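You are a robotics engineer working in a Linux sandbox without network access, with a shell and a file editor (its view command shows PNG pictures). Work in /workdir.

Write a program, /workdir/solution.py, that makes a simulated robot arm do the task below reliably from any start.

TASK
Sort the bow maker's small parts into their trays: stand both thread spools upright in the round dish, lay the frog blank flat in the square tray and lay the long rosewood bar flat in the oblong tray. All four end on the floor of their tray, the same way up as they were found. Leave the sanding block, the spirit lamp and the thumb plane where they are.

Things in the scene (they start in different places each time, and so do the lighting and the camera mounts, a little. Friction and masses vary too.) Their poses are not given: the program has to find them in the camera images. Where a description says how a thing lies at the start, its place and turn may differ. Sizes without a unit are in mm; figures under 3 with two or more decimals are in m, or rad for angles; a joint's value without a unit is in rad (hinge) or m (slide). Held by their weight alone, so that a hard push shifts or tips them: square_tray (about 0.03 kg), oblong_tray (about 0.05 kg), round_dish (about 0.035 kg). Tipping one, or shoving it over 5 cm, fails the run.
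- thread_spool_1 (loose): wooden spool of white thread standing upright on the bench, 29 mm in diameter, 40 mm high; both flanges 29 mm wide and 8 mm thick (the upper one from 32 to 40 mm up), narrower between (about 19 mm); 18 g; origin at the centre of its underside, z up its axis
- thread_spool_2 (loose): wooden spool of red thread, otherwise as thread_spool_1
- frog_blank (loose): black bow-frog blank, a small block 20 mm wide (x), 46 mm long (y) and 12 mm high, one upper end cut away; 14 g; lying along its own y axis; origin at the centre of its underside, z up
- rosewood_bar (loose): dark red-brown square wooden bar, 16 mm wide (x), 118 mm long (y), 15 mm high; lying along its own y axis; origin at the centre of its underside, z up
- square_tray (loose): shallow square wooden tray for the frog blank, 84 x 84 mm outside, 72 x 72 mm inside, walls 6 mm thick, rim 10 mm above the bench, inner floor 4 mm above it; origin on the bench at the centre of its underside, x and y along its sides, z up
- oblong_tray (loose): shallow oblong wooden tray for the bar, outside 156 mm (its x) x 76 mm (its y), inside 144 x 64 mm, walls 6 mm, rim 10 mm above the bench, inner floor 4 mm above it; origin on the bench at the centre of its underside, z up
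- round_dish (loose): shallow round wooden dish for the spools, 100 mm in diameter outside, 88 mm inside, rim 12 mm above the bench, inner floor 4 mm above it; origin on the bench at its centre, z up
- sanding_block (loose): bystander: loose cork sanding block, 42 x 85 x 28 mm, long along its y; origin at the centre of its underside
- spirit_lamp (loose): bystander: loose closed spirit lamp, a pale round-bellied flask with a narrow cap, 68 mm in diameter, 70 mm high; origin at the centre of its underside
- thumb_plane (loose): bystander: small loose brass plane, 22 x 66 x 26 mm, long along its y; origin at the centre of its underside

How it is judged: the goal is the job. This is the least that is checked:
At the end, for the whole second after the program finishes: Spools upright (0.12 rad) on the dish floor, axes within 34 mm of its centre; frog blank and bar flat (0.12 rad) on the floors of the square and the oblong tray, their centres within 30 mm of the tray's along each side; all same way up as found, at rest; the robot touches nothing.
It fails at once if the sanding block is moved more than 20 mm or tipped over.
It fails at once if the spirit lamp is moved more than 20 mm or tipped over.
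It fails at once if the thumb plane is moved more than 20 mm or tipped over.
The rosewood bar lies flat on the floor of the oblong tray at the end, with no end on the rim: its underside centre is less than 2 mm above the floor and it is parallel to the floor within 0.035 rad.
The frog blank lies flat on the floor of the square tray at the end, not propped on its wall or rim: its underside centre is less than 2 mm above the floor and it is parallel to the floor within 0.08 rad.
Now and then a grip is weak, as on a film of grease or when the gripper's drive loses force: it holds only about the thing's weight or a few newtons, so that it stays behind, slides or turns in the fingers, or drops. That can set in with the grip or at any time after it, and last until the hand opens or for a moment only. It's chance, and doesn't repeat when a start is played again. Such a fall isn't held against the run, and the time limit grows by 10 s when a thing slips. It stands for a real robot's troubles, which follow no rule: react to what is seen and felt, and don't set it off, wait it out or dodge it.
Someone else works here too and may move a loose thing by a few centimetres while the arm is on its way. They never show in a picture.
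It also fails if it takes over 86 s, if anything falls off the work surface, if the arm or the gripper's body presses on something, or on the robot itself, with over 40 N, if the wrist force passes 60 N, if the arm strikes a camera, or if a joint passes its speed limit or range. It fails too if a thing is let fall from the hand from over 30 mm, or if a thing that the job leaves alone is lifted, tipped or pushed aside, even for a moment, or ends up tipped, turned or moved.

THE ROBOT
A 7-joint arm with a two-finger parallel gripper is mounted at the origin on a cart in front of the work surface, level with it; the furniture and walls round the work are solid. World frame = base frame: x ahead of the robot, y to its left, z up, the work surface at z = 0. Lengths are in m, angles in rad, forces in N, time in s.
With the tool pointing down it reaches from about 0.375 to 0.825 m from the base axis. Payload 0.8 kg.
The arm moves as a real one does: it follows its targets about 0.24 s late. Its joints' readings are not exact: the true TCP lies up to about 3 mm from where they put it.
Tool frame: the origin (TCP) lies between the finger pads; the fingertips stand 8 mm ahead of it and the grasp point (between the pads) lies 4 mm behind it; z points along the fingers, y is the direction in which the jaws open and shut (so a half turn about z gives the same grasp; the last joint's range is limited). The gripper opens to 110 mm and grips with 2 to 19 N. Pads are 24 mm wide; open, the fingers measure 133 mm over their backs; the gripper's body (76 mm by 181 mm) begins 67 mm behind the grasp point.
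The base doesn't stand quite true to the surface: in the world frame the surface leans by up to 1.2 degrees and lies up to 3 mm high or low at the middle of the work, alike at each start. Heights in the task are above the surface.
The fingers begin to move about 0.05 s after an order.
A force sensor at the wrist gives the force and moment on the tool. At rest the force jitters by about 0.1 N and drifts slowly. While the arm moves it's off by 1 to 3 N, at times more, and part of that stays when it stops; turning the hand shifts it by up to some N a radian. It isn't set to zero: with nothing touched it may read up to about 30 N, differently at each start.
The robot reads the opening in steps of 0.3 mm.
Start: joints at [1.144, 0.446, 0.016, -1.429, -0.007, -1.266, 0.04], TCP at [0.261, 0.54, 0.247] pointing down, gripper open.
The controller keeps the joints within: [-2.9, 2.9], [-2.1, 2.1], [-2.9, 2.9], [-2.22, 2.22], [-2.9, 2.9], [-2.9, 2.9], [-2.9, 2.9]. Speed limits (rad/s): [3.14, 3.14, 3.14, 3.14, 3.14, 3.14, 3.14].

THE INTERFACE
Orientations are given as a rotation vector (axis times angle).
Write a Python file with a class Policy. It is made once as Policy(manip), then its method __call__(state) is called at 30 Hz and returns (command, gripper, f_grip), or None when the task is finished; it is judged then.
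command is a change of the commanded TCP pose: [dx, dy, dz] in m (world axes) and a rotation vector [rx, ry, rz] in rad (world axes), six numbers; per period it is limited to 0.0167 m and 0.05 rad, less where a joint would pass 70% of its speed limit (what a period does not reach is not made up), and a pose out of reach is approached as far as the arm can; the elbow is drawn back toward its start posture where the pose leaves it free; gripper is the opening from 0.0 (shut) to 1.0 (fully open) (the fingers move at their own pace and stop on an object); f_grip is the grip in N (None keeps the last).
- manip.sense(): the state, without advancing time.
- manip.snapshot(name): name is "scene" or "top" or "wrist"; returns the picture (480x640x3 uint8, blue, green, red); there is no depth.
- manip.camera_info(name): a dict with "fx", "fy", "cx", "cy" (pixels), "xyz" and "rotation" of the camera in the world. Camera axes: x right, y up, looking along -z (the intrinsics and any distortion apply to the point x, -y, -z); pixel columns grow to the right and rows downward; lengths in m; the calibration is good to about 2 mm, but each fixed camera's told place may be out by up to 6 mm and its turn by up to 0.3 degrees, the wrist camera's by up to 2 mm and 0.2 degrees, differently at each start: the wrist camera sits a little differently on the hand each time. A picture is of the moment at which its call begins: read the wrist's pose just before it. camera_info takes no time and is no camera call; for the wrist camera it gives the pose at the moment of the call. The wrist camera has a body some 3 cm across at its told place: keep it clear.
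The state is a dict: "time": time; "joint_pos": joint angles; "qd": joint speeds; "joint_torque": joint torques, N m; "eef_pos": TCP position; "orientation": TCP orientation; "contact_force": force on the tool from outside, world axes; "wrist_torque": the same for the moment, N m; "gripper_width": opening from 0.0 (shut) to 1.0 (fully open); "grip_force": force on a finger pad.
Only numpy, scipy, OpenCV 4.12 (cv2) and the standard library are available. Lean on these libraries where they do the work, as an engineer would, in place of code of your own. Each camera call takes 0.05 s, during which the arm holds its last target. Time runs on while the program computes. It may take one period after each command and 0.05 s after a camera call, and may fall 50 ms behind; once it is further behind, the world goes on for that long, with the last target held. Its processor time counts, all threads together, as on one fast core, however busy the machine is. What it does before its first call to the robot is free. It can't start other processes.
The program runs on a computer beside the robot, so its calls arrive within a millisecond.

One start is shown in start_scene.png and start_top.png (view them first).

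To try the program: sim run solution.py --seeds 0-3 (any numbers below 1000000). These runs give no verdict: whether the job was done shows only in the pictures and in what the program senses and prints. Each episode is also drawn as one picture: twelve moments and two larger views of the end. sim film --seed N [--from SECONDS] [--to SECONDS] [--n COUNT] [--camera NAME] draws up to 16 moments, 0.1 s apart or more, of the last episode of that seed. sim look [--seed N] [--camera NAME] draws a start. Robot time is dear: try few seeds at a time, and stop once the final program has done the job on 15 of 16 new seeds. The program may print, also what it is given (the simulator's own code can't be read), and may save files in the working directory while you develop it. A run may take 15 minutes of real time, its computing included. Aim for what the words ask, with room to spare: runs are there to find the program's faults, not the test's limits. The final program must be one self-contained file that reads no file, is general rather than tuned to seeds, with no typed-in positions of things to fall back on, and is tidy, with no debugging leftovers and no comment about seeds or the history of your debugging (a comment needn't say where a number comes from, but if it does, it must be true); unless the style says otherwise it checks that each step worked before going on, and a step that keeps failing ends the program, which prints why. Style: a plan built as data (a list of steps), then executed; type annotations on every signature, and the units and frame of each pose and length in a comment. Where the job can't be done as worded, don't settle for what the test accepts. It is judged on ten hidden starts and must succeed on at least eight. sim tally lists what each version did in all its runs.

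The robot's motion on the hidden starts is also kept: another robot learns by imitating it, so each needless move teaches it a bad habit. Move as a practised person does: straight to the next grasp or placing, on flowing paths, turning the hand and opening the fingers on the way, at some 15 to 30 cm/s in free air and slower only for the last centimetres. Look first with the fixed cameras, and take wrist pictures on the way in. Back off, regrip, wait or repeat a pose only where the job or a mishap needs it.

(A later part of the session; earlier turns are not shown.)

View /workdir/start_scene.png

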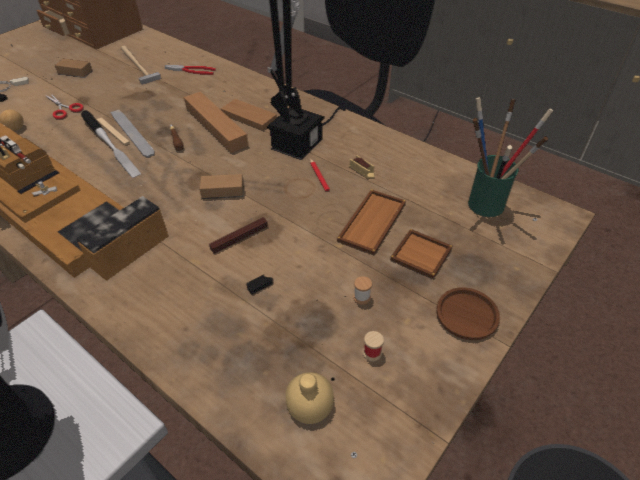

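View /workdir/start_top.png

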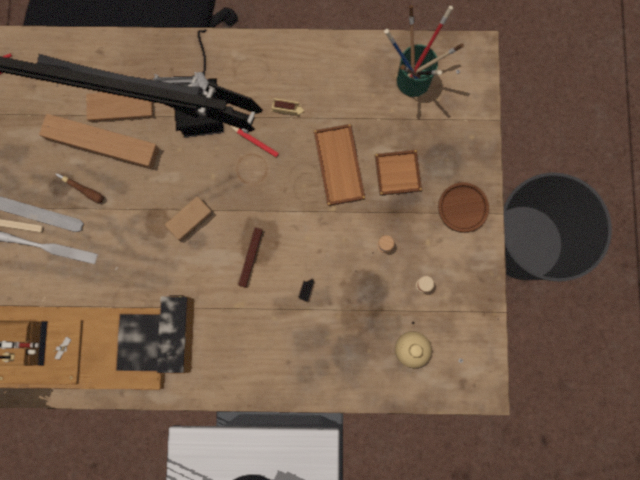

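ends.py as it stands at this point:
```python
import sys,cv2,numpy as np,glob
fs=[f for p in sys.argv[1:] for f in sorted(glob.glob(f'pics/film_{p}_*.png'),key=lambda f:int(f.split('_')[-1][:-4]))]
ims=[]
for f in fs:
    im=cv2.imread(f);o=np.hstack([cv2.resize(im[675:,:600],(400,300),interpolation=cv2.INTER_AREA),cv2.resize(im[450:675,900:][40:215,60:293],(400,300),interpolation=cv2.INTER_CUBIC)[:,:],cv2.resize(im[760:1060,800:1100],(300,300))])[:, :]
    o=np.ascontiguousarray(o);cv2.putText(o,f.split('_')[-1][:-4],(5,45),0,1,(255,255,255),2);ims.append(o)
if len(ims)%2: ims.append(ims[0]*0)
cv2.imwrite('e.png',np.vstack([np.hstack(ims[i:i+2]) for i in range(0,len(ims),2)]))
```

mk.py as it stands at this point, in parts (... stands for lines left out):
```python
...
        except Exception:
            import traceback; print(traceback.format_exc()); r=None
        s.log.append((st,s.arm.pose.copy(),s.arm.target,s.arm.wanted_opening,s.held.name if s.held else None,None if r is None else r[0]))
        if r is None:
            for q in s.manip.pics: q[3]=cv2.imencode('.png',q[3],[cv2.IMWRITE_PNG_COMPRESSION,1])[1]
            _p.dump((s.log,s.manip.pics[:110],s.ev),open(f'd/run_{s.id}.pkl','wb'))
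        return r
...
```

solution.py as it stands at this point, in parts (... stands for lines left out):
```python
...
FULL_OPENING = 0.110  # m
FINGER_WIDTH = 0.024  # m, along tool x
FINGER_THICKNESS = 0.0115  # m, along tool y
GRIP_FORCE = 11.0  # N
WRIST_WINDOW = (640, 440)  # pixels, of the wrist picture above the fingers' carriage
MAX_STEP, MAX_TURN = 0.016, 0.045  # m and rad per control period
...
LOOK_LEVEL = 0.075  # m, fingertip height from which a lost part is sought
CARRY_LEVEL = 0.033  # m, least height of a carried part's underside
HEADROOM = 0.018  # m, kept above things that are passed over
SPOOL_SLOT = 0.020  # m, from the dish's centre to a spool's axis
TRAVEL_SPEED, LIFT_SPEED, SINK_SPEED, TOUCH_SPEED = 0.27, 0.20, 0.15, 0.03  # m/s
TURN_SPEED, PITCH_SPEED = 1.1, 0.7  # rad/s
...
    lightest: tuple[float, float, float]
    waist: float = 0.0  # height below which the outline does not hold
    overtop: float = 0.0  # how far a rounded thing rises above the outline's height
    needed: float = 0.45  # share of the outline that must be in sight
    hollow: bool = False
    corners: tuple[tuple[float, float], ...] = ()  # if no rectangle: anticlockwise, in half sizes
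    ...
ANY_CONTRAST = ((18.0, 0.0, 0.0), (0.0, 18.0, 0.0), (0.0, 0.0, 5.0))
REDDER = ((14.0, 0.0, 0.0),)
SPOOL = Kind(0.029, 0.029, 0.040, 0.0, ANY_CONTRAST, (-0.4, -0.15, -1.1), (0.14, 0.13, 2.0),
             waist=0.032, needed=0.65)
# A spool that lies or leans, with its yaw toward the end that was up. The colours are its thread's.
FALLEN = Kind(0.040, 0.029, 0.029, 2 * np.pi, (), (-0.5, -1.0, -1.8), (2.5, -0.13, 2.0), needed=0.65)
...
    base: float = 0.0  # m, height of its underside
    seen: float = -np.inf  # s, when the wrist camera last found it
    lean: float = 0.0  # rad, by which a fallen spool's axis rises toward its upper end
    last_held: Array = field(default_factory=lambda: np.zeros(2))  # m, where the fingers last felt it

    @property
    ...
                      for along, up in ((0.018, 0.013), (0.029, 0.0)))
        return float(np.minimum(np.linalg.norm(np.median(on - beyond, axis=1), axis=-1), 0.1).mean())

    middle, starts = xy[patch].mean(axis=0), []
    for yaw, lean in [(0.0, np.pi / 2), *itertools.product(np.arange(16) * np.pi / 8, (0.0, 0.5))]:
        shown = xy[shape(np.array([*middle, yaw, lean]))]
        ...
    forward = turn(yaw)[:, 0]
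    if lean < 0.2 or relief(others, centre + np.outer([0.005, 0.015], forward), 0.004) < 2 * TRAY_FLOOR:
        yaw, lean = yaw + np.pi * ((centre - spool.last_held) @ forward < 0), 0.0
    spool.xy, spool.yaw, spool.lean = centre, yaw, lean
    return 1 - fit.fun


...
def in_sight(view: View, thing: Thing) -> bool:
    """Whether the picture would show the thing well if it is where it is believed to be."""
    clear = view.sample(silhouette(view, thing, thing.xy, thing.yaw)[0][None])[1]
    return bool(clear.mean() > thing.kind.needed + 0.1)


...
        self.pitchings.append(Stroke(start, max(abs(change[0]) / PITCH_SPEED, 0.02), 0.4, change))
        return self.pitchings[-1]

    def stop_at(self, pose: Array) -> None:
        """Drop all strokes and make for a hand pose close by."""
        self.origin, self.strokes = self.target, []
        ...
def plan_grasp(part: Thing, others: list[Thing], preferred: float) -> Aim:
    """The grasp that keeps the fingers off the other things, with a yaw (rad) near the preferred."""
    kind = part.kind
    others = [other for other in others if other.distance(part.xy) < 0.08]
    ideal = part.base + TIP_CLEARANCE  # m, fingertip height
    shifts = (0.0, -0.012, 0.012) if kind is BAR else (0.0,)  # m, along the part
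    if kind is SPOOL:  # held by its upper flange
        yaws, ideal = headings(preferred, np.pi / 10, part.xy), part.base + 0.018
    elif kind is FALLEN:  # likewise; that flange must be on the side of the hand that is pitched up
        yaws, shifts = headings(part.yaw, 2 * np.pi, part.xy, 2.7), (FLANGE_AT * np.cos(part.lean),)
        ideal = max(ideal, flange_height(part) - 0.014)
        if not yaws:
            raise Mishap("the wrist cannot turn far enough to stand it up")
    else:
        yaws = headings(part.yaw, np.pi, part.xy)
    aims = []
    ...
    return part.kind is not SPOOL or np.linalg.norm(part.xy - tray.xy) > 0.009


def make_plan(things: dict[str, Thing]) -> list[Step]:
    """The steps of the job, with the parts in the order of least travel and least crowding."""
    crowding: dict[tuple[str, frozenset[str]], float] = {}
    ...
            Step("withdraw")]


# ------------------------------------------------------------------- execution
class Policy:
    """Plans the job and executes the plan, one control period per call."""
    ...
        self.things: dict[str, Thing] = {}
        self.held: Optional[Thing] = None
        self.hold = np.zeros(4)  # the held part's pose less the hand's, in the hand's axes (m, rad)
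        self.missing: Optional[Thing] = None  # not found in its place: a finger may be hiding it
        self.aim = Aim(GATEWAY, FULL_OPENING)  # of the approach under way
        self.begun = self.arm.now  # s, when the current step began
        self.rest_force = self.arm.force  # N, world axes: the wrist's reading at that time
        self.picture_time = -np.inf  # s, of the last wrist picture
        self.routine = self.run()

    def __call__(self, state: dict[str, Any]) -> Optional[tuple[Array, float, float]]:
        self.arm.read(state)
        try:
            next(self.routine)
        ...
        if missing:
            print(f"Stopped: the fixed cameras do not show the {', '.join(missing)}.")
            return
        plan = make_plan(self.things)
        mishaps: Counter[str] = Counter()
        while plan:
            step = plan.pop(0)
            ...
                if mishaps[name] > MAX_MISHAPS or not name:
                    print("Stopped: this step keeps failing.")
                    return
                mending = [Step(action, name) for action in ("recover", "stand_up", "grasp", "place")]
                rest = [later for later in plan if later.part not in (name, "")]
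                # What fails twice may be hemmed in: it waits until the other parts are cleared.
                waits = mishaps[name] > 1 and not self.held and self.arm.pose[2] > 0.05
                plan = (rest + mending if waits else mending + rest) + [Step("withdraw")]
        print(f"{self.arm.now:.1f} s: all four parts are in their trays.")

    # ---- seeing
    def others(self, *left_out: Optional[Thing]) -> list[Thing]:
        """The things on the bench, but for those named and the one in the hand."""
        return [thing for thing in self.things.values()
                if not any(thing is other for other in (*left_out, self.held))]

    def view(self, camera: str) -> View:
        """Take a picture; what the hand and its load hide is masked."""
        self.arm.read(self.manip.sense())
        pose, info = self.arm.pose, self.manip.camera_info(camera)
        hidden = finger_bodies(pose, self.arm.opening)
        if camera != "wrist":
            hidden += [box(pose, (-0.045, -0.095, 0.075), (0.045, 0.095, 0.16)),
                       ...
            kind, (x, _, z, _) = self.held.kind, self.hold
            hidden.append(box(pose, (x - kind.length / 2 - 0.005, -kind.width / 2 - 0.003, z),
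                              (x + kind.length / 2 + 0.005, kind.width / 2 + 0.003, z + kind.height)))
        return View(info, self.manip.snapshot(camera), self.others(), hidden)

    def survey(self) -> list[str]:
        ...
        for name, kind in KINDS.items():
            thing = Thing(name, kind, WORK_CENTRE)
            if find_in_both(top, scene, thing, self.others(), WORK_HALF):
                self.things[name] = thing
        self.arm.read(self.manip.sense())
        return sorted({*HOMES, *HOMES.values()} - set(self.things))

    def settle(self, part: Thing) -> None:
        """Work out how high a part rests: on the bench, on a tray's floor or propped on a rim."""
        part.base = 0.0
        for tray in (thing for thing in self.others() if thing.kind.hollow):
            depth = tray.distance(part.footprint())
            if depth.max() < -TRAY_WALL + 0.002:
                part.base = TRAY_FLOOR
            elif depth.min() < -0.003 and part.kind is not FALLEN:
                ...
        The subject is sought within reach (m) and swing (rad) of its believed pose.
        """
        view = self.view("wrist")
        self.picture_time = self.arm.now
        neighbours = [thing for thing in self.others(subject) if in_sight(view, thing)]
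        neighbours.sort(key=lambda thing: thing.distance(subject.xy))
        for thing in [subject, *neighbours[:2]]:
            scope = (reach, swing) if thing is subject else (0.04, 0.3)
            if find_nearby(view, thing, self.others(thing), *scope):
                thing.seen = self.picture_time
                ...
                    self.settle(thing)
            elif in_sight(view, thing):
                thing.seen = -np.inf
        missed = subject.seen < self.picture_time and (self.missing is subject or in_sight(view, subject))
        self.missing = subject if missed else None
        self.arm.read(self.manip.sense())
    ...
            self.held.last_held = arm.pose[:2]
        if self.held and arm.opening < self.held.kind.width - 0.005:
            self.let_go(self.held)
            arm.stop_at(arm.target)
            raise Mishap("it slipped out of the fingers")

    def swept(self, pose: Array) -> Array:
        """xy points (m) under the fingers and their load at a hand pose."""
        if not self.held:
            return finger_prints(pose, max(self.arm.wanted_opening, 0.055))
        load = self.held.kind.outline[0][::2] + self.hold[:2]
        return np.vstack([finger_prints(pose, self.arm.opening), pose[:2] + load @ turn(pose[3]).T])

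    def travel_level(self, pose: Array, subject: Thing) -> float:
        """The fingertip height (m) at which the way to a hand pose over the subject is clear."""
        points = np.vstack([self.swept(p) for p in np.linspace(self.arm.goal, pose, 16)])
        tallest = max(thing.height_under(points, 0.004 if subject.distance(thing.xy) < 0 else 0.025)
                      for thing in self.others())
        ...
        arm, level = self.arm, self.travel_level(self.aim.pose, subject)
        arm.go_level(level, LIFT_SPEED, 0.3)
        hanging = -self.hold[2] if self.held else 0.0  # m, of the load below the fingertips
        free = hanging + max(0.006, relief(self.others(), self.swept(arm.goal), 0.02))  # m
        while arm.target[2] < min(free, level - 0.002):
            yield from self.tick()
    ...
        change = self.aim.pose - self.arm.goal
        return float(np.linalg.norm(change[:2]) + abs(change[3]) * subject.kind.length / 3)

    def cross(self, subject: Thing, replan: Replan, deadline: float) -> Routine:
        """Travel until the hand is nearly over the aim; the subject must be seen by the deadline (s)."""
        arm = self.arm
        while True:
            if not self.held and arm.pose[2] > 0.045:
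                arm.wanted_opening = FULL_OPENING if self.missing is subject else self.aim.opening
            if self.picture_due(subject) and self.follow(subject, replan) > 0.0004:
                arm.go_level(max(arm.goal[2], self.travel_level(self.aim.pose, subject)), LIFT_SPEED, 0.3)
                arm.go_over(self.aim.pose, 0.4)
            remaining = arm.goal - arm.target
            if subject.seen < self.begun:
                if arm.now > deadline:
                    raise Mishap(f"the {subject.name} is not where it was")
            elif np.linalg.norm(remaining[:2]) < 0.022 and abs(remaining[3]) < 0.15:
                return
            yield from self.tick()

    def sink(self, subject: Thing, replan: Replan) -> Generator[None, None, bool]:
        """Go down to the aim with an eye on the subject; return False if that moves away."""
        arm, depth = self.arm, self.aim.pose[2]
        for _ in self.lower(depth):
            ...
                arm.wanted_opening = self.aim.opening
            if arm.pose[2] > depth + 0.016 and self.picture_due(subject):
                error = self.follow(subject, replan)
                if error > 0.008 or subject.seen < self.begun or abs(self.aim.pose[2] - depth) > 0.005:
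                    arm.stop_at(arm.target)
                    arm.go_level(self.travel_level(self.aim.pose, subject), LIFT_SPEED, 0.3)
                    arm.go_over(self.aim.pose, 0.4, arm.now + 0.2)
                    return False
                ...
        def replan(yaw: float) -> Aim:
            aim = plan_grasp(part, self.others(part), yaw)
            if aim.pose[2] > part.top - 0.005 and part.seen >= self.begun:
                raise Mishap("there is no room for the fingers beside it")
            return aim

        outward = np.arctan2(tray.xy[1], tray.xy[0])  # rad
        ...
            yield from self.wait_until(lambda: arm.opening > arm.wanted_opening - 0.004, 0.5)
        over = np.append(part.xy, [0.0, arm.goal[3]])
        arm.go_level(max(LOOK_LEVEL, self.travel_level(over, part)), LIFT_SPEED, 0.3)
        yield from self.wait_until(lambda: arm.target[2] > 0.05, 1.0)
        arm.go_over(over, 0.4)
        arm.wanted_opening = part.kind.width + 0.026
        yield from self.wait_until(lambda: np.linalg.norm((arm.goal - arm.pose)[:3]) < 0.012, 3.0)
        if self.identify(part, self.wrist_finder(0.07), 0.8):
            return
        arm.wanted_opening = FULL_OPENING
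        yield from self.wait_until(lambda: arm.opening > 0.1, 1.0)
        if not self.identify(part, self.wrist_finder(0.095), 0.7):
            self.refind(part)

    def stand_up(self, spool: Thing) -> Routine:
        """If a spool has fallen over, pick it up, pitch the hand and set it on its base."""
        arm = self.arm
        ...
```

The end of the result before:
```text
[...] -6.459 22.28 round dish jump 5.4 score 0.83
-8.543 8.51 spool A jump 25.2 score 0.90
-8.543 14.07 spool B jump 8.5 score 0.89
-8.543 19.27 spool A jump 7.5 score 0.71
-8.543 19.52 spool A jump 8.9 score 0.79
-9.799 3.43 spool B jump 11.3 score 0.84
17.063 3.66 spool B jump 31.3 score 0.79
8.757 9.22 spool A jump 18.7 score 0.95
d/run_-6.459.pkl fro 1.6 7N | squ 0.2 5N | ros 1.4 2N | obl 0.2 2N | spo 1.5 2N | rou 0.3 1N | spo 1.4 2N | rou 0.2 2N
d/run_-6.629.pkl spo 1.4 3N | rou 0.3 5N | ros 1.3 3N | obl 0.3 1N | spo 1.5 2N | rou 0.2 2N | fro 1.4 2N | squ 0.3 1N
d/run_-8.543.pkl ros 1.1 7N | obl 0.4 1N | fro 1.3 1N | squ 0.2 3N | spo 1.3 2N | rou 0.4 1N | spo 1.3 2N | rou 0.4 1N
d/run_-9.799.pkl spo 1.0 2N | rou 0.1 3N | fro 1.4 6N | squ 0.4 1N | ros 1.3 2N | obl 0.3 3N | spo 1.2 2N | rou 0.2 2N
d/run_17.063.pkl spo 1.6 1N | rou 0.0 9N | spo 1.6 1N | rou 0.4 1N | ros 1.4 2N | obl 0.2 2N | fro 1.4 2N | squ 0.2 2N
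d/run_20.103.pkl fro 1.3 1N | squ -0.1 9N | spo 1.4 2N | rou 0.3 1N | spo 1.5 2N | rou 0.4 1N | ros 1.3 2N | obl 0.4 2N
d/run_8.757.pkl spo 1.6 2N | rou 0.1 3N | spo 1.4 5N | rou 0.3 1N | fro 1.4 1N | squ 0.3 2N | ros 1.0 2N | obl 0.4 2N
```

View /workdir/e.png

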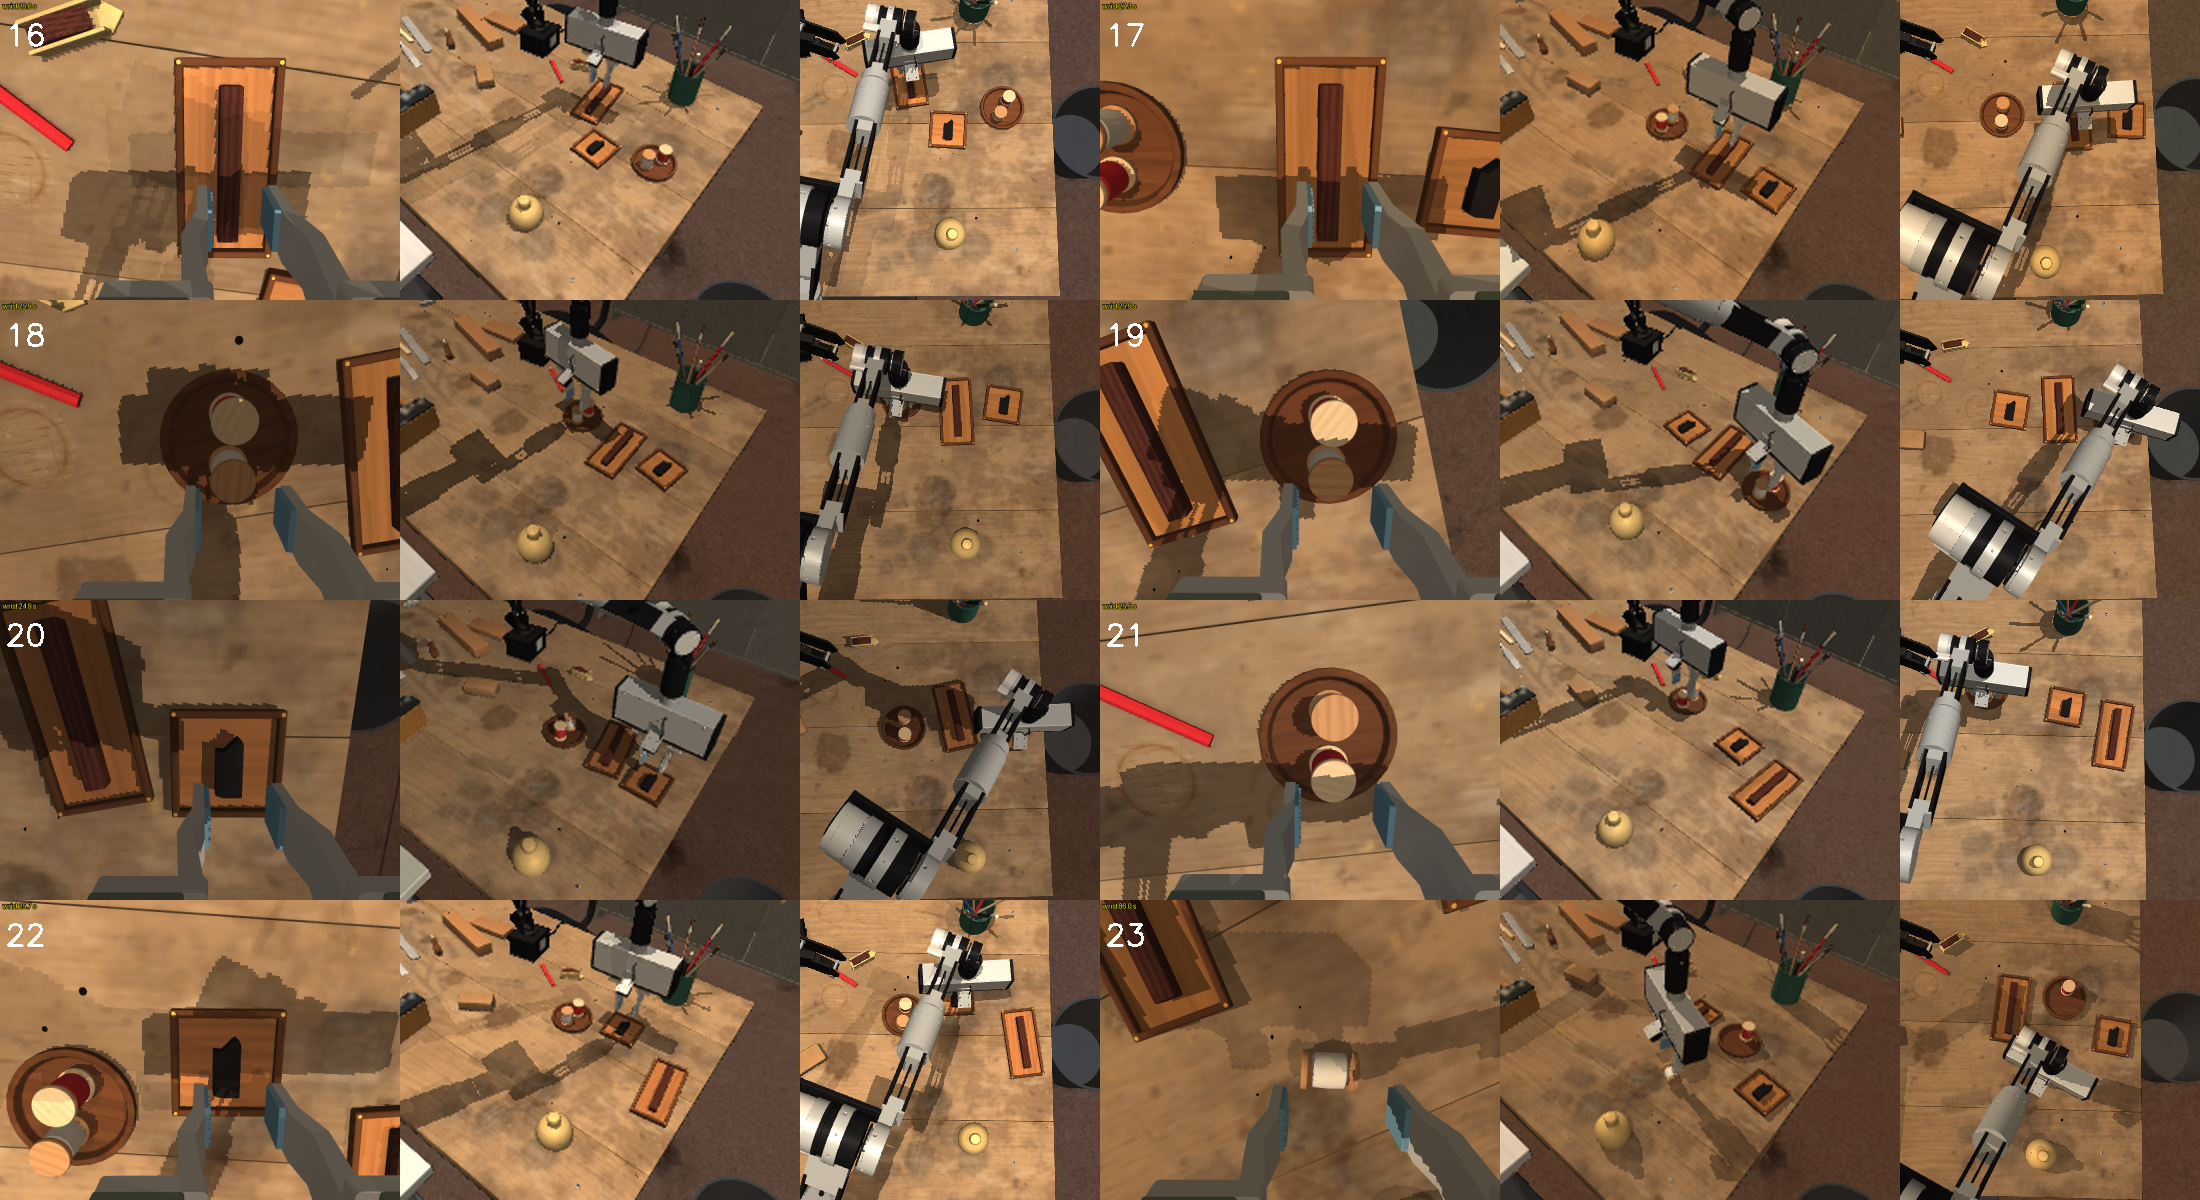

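```bash
cd /workdir; sim film --seed 23 --from 7.4 --to 9 --n 8 --camera wrist; python3 an.py -6.459 15.5 20.1 | grep z; cp w.png w1.png;  python3 an.py -8.543 13.5 20.1 | grep z; sim film --seed 23 --from 22 --to 30 --n 12 --camera wrist
```

View /workdir/w1.png

View /workdir/pics/part_6_23.png

View /workdir/pics/part_7_23.png

```text
picture: /workdir/pics/part_6_23.png
16.10 z65 *rouh 0.68 [ -3.9 -11.4] | rosr 0.76 [ 4.3 -2.8]
16.35 z65 obly 0.95 [ 0.9 -3. ] | *rouh 0.85 [-2.9  6.7] | rosr 0.98 [-2.1  0.3]
16.60 z63 obly 0.77 [-0.6  4.4] | *rouh 0.80 [-1.5 -1.6] | rosr 0.95 [-0.5  1.3]
16.85 z46 *rouh 0.48 [0. 0.]
17.10 z33 *rouh 0.71 [-0.4  0.5]
17.48 z45 *rouh 0.78 [ 0.3 -0. ]
18.33 z28 *spoB 0.83 [-1.1 -0.3]
19.52 z73 obly 0.80 [0.5 1. ] | rosr 0.83 [-0.9  3.2] | *spoA 0.73 [ 1.5 -6.1]
19.77 z72 *spoA 0.95 [-9.3  1.9]
20.02 z66 *spoA 0.96 [ 1.7 -0.6]
13.82 z72 obly 0.79 [0.1 0.6] | rosr 0.79 [0.2 0.6] | *spoB 0.65 [ 1.3 -3.6]
14.07 z72 *spoB 0.89 [-8.4 -1.2]
14.32 z66 *spoB 0.87 [ 0.9 -0.2]
14.57 z57 *spoB 0.94 [0.2 0.2]
16.43 z65 *rouh 0.73 [3.2 1.5] | rosr 0.82 [ 2.7 -0.4]
16.68 z66 obly 0.86 [0.7 0.3] | *rouh 0.98 [-2.5 -2.5] | rosr 0.97 [-0.9 -0.1]
16.93 z66 *rouh 0.81 [-1.1 -0.3] | rosr 0.81 [-2. -2.]
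17.18 z50 *rouh 0.78 [-0.6 -0.2]
17.96 z30 *spoB 0.84 [-1.5 -1.5]
19.27 z74 *spoA 0.71 [7.3 1.6]
19.52 z73 *spoA 0.79 [-8.9  0.2]
19.77 z67 *spoA 0.95 [-1.1 -0.2]
20.02 z58 *spoA 0.88 [0.6 0.1]
picture: /workdir/pics/part_7_23.png
```

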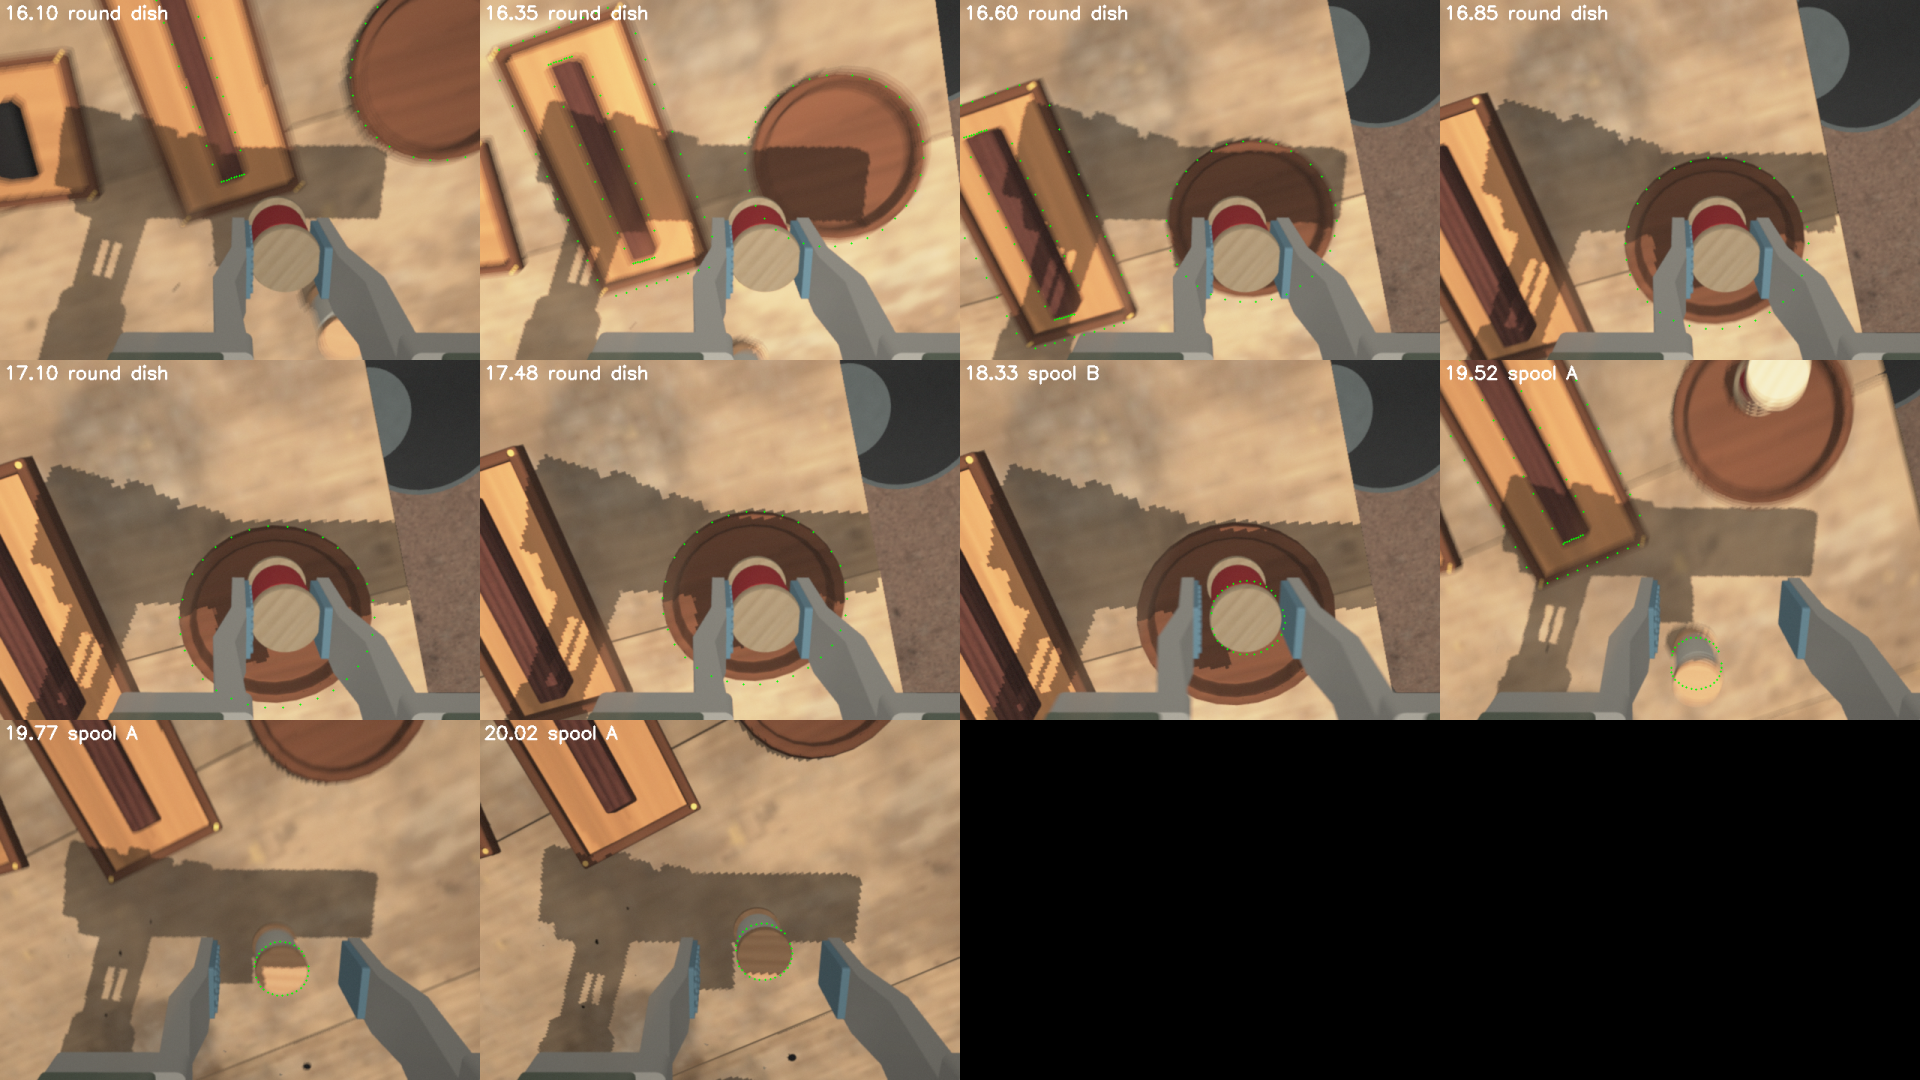

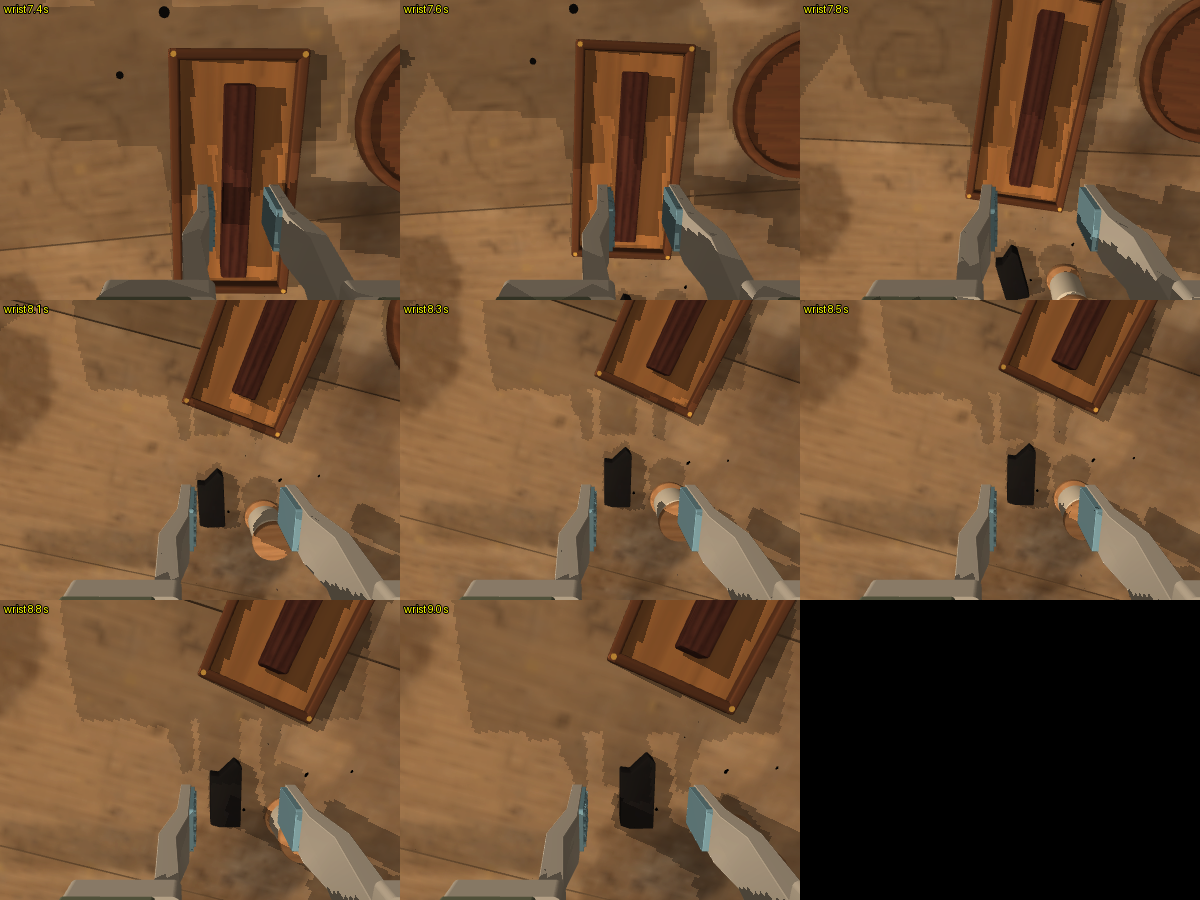

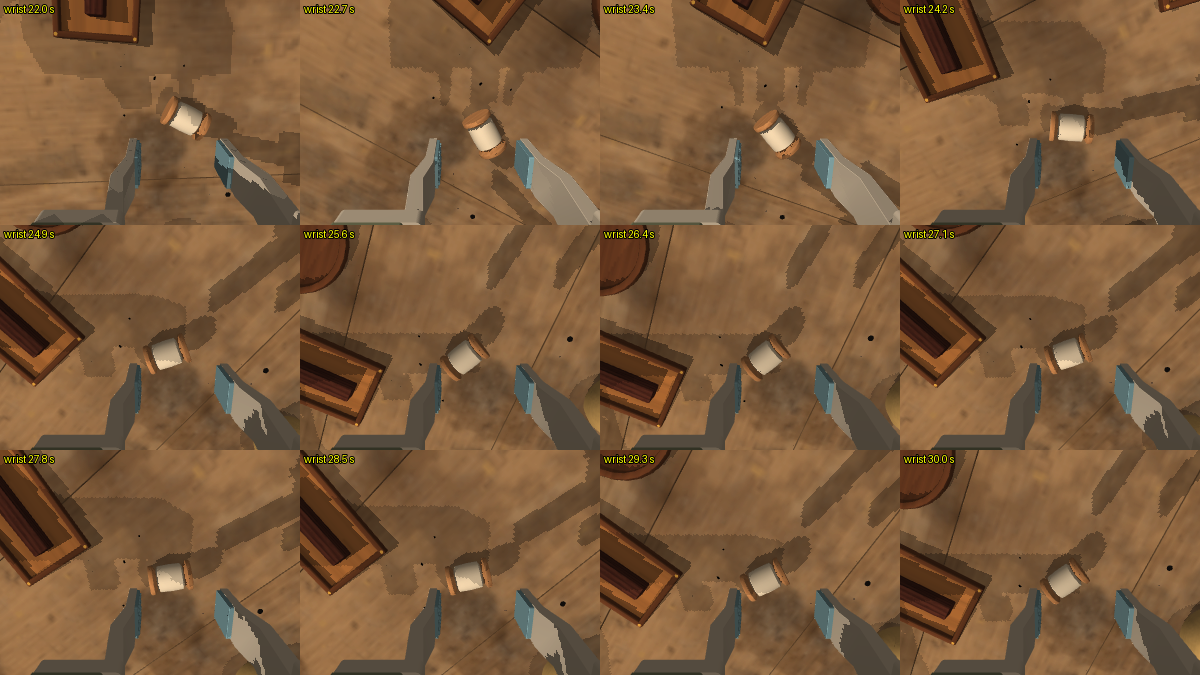

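```bash
cd /workdir; python3 - <<'E'
s=open('solution.py').read()
def rep(a,b):
    global s
    assert s.count(a)>=1,(s.count(a),a)
    s=s.replace(a,b)
def cut(a,b,new):
    global s
    i=s.index(a);j=s.index(b,i) if b else len(s);s=s[:i]+new+s[j:]
rep("waist=0.032, needed=0.65","waist=0.036, needed=0.65")
rep("needed: float = 0.45","needed: float = 0.4")
rep("thing.kind.needed + 0.1)","thing.kind.needed + 0.2)")
rep("def turn(",'''class Blocked(Mishap):
    """Another part is in the way of the fingers."""


def turn(''')
s=s.replace("last_held: Array = field(default_factory=lambda: np.zeros(2))  # m, where the fingers last felt it","last_upright: Array = field(default_factory=lambda: np.zeros(2))  # m, where last seen or felt so").replace("last_held","last_upright")
# fallen tracking keeps its orientation
cut("    middle, starts = xy[patch]","    simplex =",'''    middle, starts, tracked = xy[patch].mean(axis=0), [], np.isfinite(spool.seen)
    turns = [(spool.yaw, spool.lean)] if tracked else [
        (0.0, np.pi / 2), *itertools.product(np.arange(16) * np.pi / 8, (0.0, 0.5))]
    for yaw, lean in turns:
        shown = xy[shape(np.array([*middle, yaw, lean]))]
        starts.append(np.array([*(2 * middle - shown.mean(axis=0) if len(shown) else middle), yaw, lean]))
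    starts.sort(key=misfit)
    crosswise = [pose for pose in starts if abs(np.sin(pose[2] - starts[0][2])) > 0.7]
''')
rep("    spool.xy, spool.yaw, spool.lean = centre, yaw, lean\n","    if tracked and np.cos(yaw - spool.yaw) < 0:\n        yaw, lean = yaw + np.pi, spool.lean\n    spool.xy, spool.yaw, spool.lean = centre, yaw, lean\n")
rep('''    def stop_at(self''','''    def halt(self) -> None:
        """Break off the move under way without going any lower."""
        self.stop_at(np.maximum(self.target, [-np.inf, -np.inf, self.pose[2], -np.inf]))

    def stop_at(self''')
rep("            arm.stop_at(arm.target)\n            raise","            arm.halt()\n            raise")
rep("""                if error > 0.008 or subject.seen < self.begun or abs(self.aim.pose[2] - depth) > 0.005:
                    arm.stop_at(arm.target)
""","""                mendable = 0.008 + 0.2 * max(arm.target[2] - depth, 0.0)  # m, on the way down
                if error > mendable or subject.seen < self.begun or abs(self.aim.pose[2] - depth) > 0.005:
                    arm.halt()
""")
# plan
cut("def make_plan(","# ------------------------------------------------------------------- execution",'''def make_plan(things: dict[str, Thing], start: Array) -> list[Step]:
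    """The steps for the parts not yet home, in the order of least travel from start (m) and least crowding."""
    crowding: dict[tuple[str, frozenset[str]], float] = {}

    def cost(order: tuple[str, ...]) -> float:
        """Empty travel (m) plus the awkwardness of the grasps."""
        result, here = 0.0, start
        for index, name in enumerate(order):
            part = things[name]
            near = frozenset(other for other in things if other not in order[:index + 1]
                             and things[other].distance(part.xy) < CROWDED)
            if (name, near) not in crowding:
                crowding[name, near] = plan_grasp(part, [things[other] for other in near], 0.0).cost
            result += np.linalg.norm(part.xy - here) + crowding[name, near]
            here = things[HOMES[name]].xy
        return float(result)

    order = min(itertools.permutations(name for name in HOMES if not is_home(things[name], things)), key=cost)
    return [Step(action, name) for name in order for action in ("stand_up", "grasp", "place")] + [Step("withdraw")]


''')
rep("other.distance(part.xy) < 0.08]","other.distance(part.xy) < CROWDED]")
rep("SPOOL_SLOT = ","CROWDED = 0.08  # m, from a part's centre: a neighbour this near may get under a finger\nSPOOL_SLOT = ")
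rep("""        yaws, shifts = headings(part.yaw, 2 * np.pi, part.xy, 2.7), (FLANGE_AT * np.cos(part.lean),)
        ideal = max(ideal, flange_height(part) - 0.014)
        if not yaws:
            raise Mishap("the wrist cannot turn far enough to stand it up")
""","""        yaws, shifts = headings(part.yaw, 2 * np.pi, part.xy, np.pi), (FLANGE_AT * np.cos(part.lean),)
        ideal = max(ideal, flange_height(part) - 0.014)
""")
rep("        plan = make_plan(self.things)\n","        plan = [Step(\"enter\"), *make_plan(self.things, GATEWAY[:2])]\n")
cut("                mending = [Step(action","        print(f\"{self.arm.now:.1f} s: all four",'''                plan = self.mend(plan, name, isinstance(mishap, Blocked), mishaps[name])
''')
rep("    # ---- seeing\n",'''    def mend(self, plan: list[Step], name: str, blocked: bool, count: int) -> list[Step]:
        """What is left of the plan after the named part's count-th mishap."""
        self.arm.halt()
        if blocked and count == 1:
            return make_plan(self.things, self.arm.pose[:2])
        again = [Step(action, name) for action in ("recover", "stand_up", "grasp", "place")]
        rest = [step for step in plan if step.part not in (name, "")]
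        # What fails twice may be hemmed in: it waits until the other parts are cleared.
        waits = count > 1 and not self.held and self.arm.pose[2] > 0.05
        return (rest + again if waits else again + rest) + [Step("withdraw")]

    # ---- seeing
''')
rep("            arm.halt()\n            raise","            raise")
rep("        self.arm.halt()\n        if blocked","        if self.arm.goal[2] < self.arm.pose[2] - 0.005 or not blocked:\n            self.arm.halt()\n        if blocked") if False else None
rep("""                raise Mishap("there is no room for the fingers beside it")
""","""                raise Blocked("there is no room for the fingers beside it")
            if abs(aim.pose[3] - np.arctan2(part.xy[1], part.xy[0])) > YAW_RANGE:
                raise Mishap("the wrist cannot turn far enough to grasp it")
""")
rep("GRIP_FORCE = ","YAW_RANGE = 2.7  # rad, either side of pointing away from the base\nGRIP_FORCE = ")
# looking
rep("        self.missing: Optional[Thing] = None  # not found in its place: a finger may be hiding it\n","")
cut("        missed = subject.seen","        self.arm.read","")
rep("neighbours = [thing for thing in self.others(subject) if in_sight(view, thing)]\n        neighbours.sort(key=lambda thing: thing.distance(subject.xy))\n        for thing in [subject, *neighbours[:2]]:",
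"close = self.crowding(subject)\n        shown = sorted((thing for thing in self.others(subject, *close) if in_sight(view, thing)),\n                       key=lambda thing: thing.distance(subject.xy))\n        for thing in [subject, *close, *shown][:max(3, 1 + len(close))]:")
rep("(reach, swing) if thing is subject else (0.04, 0.3)","(reach, swing) if thing is subject else (0.046, 0.3)")
rep("        self.picture_time = self.arm.now\n","        self.picture_time, self.picture_place = self.arm.now, self.arm.pose[:2]\n")
rep("        self.picture_time = -np.inf  # s, of the last wrist picture\n","        self.picture_time = -np.inf  # s, of the last wrist picture\n        self.picture_place = self.arm.pose[:2]  # m, of the hand at that time\n")
rep("    def view(self",'''    def crowding(self, subject: Thing) -> list[Thing]:
        """The things that a nudge could put under a finger when the subject is grasped."""
        if subject.kind.hollow:
            return []
        return [thing for thing in self.others(subject)
                if not thing.kind.hollow and thing.distance(subject.xy) < CROWDED]

    def view(self''')
rep("""        pose, info = self.arm.pose, self.manip.camera_info(camera)
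""","""        pose, info, picture = self.arm.pose, self.manip.camera_info(camera), self.manip.snapshot(camera)
""")
rep("View(info, self.manip.snapshot(camera), self","View(info, picture, self")
rep("        part.base = 0.0\n        for tray","        part.base = 0.0\n        if part.kind is not FALLEN:\n            part.last_upright = part.xy\n        for tray")
rep("                self.things[name] = thing\n","                self.things[name] = replace(thing, last_upright=thing.xy)\n")
cut("    def cross(","    def sink(",'''    def cross(self, subject: Thing, replan: Replan, deadline: float) -> Routine:
        """Travel until the hand is nearly over the aim; the subject must be seen by the deadline (s)."""
        arm = self.arm
        while True:
            if not self.held and arm.pose[2] > arm.goal[2] - 0.022:
                arm.wanted_opening = FULL_OPENING  # lets the wrist camera see where the fingers will land
            if self.picture_due(subject) and self.follow(subject, replan) > 0.0004:
                arm.go_level(max(arm.goal[2], self.travel_level(self.aim.pose, subject)), LIFT_SPEED, 0.3)
                arm.go_over(self.aim.pose, 0.4)
            remaining = arm.goal - arm.target
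            near = np.linalg.norm(remaining[:2]) < 0.022 and abs(remaining[3]) < 0.15
            checked = not self.crowding(subject) or np.linalg.norm(self.picture_place - arm.goal[:2]) < 0.045
            if subject.seen >= self.begun and near and checked:
                return
            if arm.now > deadline + 2.5 * (subject.seen >= self.begun):
                raise Mishap(f"the {subject.name} is not where it was")
            yield from self.tick()

''')
rep("    def swept(self, pose: Array) -> Array:\n        \"\"\"xy points (m) under the fingers and their load at a hand pose.\"\"\"\n        if not self.held:\n            return finger_prints(pose, max(self.arm.wanted_opening, 0.055))",
"    def swept(self, pose: Array, opening: float) -> Array:\n        \"\"\"xy points (m) under the load, or the empty fingers up to an opening (m), at a hand pose.\"\"\"\n        if not self.held:\n            return np.vstack([finger_prints(pose, share * opening) for share in (0.3, 1.0)])")
rep("self.swept(p) for","self.swept(p, FULL_OPENING) for")
rep("self.swept(arm.goal)","self.swept(arm.goal, 0.055)")
rep("        arm.wanted_opening = part.kind.width + 0.026\n","        arm.wanted_opening = FULL_OPENING\n")
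cut("        if self.identify(part, self.wrist_finder(0.07), 0.8):","    def stand_up(",'''        if self.identify(part, self.wrist_finder(0.08), 0.8):
            return
        yield from self.wait_until(lambda: False, 0.4)  # it may still be rolling
        if not self.identify(part, self.wrist_finder(0.1), 0.7):
            self.refind(part)

''')
rep("yield from self.wait_until(lambda: arm.target[2] > 0.05, 1.0)\n        arm.go_over(over, 0.4)\n","yield from self.wait_until(lambda: arm.target[2] > 0.05, 1.0)\n        arm.go_over(over, 0.4)\n        yield from self.wait_until(lambda: arm.pose[2] > arm.goal[2] - 0.03, 1.0)\n")
open('solution.py','w').write(s)
m=open('mk.py').read()
m=m.replace("        if r is None:\n","        if r is None or st['time']>80:\n            r=None\n")
open('mk.py','w').write(m)
E
OMP_NUM_THREADS=1 python3 rp.py | grep jump; grep -n "stop_at\|halt" solution.py; python3 mk.py; rm d/run_*; sim run dev.py --seeds 18,19,21,23 | sed 's/np.float64//g' | tee out.txt | grep -v drawn;python3 ends.py $(grep -o "film_[0-9]*" out.txt | head -1 | cut -c6-); python3 an.py -20.856 | grep z
```

View /workdir/o.png

```text
-6.459 2.88 sanding block jump 15.4 score 0.71
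-6.459 3.63 frog blank jump 5.8 score 0.92
-6.459 5.95 square tray jump 6.0 score 0.81
-6.459 11.35 oblong tray jump 5.2 score 0.82
-6.459 16.35 round dish jump 7.3 score 0.85
-6.459 19.52 oblong tray jump 5.5 score 0.74
-6.459 22.28 round dish jump 5.4 score 0.83
-8.543 8.51 spool A jump 25.5 score 0.97
-8.543 19.27 spool A jump 5.1 score 0.60
17.063 4.16 spool B jump 30.8 score 0.99
8.757 8.97 spool A jump 18.2 score 0.95
634:    def halt(self) -> None:
636:        self.stop_at(np.maximum(self.target, [-np.inf, -np.inf, self.pose[2], -np.inf]))
638:    def stop_at(self, pose: Array) -> None:
827:        self.arm.halt()
948:            arm.stop_at(arm.pose)
1027:                    arm.halt()
1045:                arm.stop_at(np.array([*arm.goal[:2], arm.pose[2], arm.goal[3]]))
seed 18: ran (1.97 s, 0.57 s of it while the program computed)
  peaks (forces smoothed over 0.04 s; joint_speed as a share of its limit): {'wrist_N': 0.02, 'joint_speed': 0.0}
  printed:
    id -8.543
    Traceback (most recent call last):
      File "/workdir/dev.py", line 1259, in __call__
        try: r=super().__call__(st)
               ~~~~~~~~~~~~~~~~^^^^
      File "/workdir/dev.py", line 797, in __call__
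        next(self.routine)
        ~~~~^^^^^^^^^^^^^^
      File "/workdir/dev.py", line 804, in run
        missing = self.survey()
      File "/workdir/dev.py", line 1241, in survey
        r=super().survey(); s.manip.pics[0][4]=s.dump(); print('survey %.2f'%s.arm.now,[round(float(t.score),2) for t in s.things.values()]); return r
                                                                                                    ^^^^^^^
    AttributeError: 'Thing' object has no attribute 'score'
seed 19: ran (2.01 s, 0.61 s of it while the program computed)
  peaks (forces smoothed over 0.04 s; joint_speed as a share of its limit): {'wrist_N': 0.02, 'joint_speed': 0.0}
  printed:
    id -6.459
    Traceback (most recent call last):
      File "/workdir/dev.py", line 1259, in __call__
        try: r=super().__call__(st)
               ~~~~~~~~~~~~~~~~^^^^
      File "/workdir/dev.py", line 797, in __call__
        next(self.routine)
        ~~~~^^^^^^^^^^^^^^
      File "/workdir/dev.py", line 804, in run
        missing = self.survey()
      File "/workdir/dev.py", line 1241, in survey
        r=super().survey(); s.manip.pics[0][4]=s.dump(); print('survey %.2f'%s.arm.now,[round(float(t.score),2) for t in s.things.values()]); return r
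                                                                                                    ^^^^^^^
    AttributeError: 'Thing' object has no attribute 'score'
seed 21: ran (2.01 s, 0.61 s of it while the program computed)
  peaks (forces smoothed over 0.04 s; joint_speed as a share of its limit): {'wrist_N': 0.02, 'joint_speed': 0.0}
  printed:
    id -9.799
    Traceback (most recent call last):
      File "/workdir/dev.py", line 1259, in __call__
        try: r=super().__call__(st)
               ~~~~~~~~~~~~~~~~^^^^
      File "/workdir/dev.py", line 797, in __call__
        next(self.routine)
        ~~~~^^^^^^^^^^^^^^
      File "/workdir/dev.py", line 804, in run
        missing = self.survey()
      File "/workdir/dev.py", line 1241, in survey
        r=super().survey(); s.manip.pics[0][4]=s.dump(); print('survey %.2f'%s.arm.now,[round(float(t.score),2) for t in s.things.values()]); return r
                                                                                                    ^^^^^^^
    AttributeError: 'Thing' object has no attribute 'score'
seed 23: ran (2.08 s, 0.68 s of it while the program computed)
  peaks (forces smoothed over 0.04 s; joint_speed as a share of its limit): {'wrist_N': 0.02, 'joint_speed': 0.0}
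  printed:
    id -20.856
    Traceback (most recent call last):
      File "/workdir/dev.py", line 1259, in __call__
        try: r=super().__call__(st)
               ~~~~~~~~~~~~~~~~^^^^
      File "/workdir/dev.py", line 797, in __call__
        next(self.routine)
        ~~~~^^^^^^^^^^^^^^
      File "/workdir/dev.py", line 804, in run
        missing = self.survey()
      File "/workdir/dev.py", line 1241, in survey
        r=super().survey(); s.manip.pics[0][4]=s.dump(); print('survey %.2f'%s.arm.now,[round(float(t.score),2) for t in s.things.values()]); return r
                                                                                                    ^^^^^^^
    AttributeError: 'Thing' object has no attribute 'score'
4 run
Traceback (most recent call last):
  File "/workdir/ends.py", line 8, in <module>
    cv2.imwrite('e.png',np.vstack([np.hstack(ims[i:i+2]) for i in range(0,len(ims),2)]))
                        ~~~~~~~~~^^^^^^^^^^^^^^^^^^^^^^^^^^^^^^^^^^^^^^^^^^^^^^^^^^^^^^
ValueError: need at least one array to concatenate
Traceback (most recent call last):
  File "/workdir/an.py", line 38, in <module>
    plot(sys.argv[1],*a[:2]);sheet(sys.argv[1],*a[:2],every=int(a[2]) if len(a)>2 else 1)
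    ~~~~^^^^^^^^^^^^^^^^^^^^
  File "/workdir/an.py", line 25, in plot
    V=np.gradient(np.array([l[0]['eef_pos'] for l in log]),T,axis=0);F=np.array([l[0]['contact_force'] for l in log]);F-=F[0]
IndexError: index 0 is out of bounds for axis 0 with size 0
```

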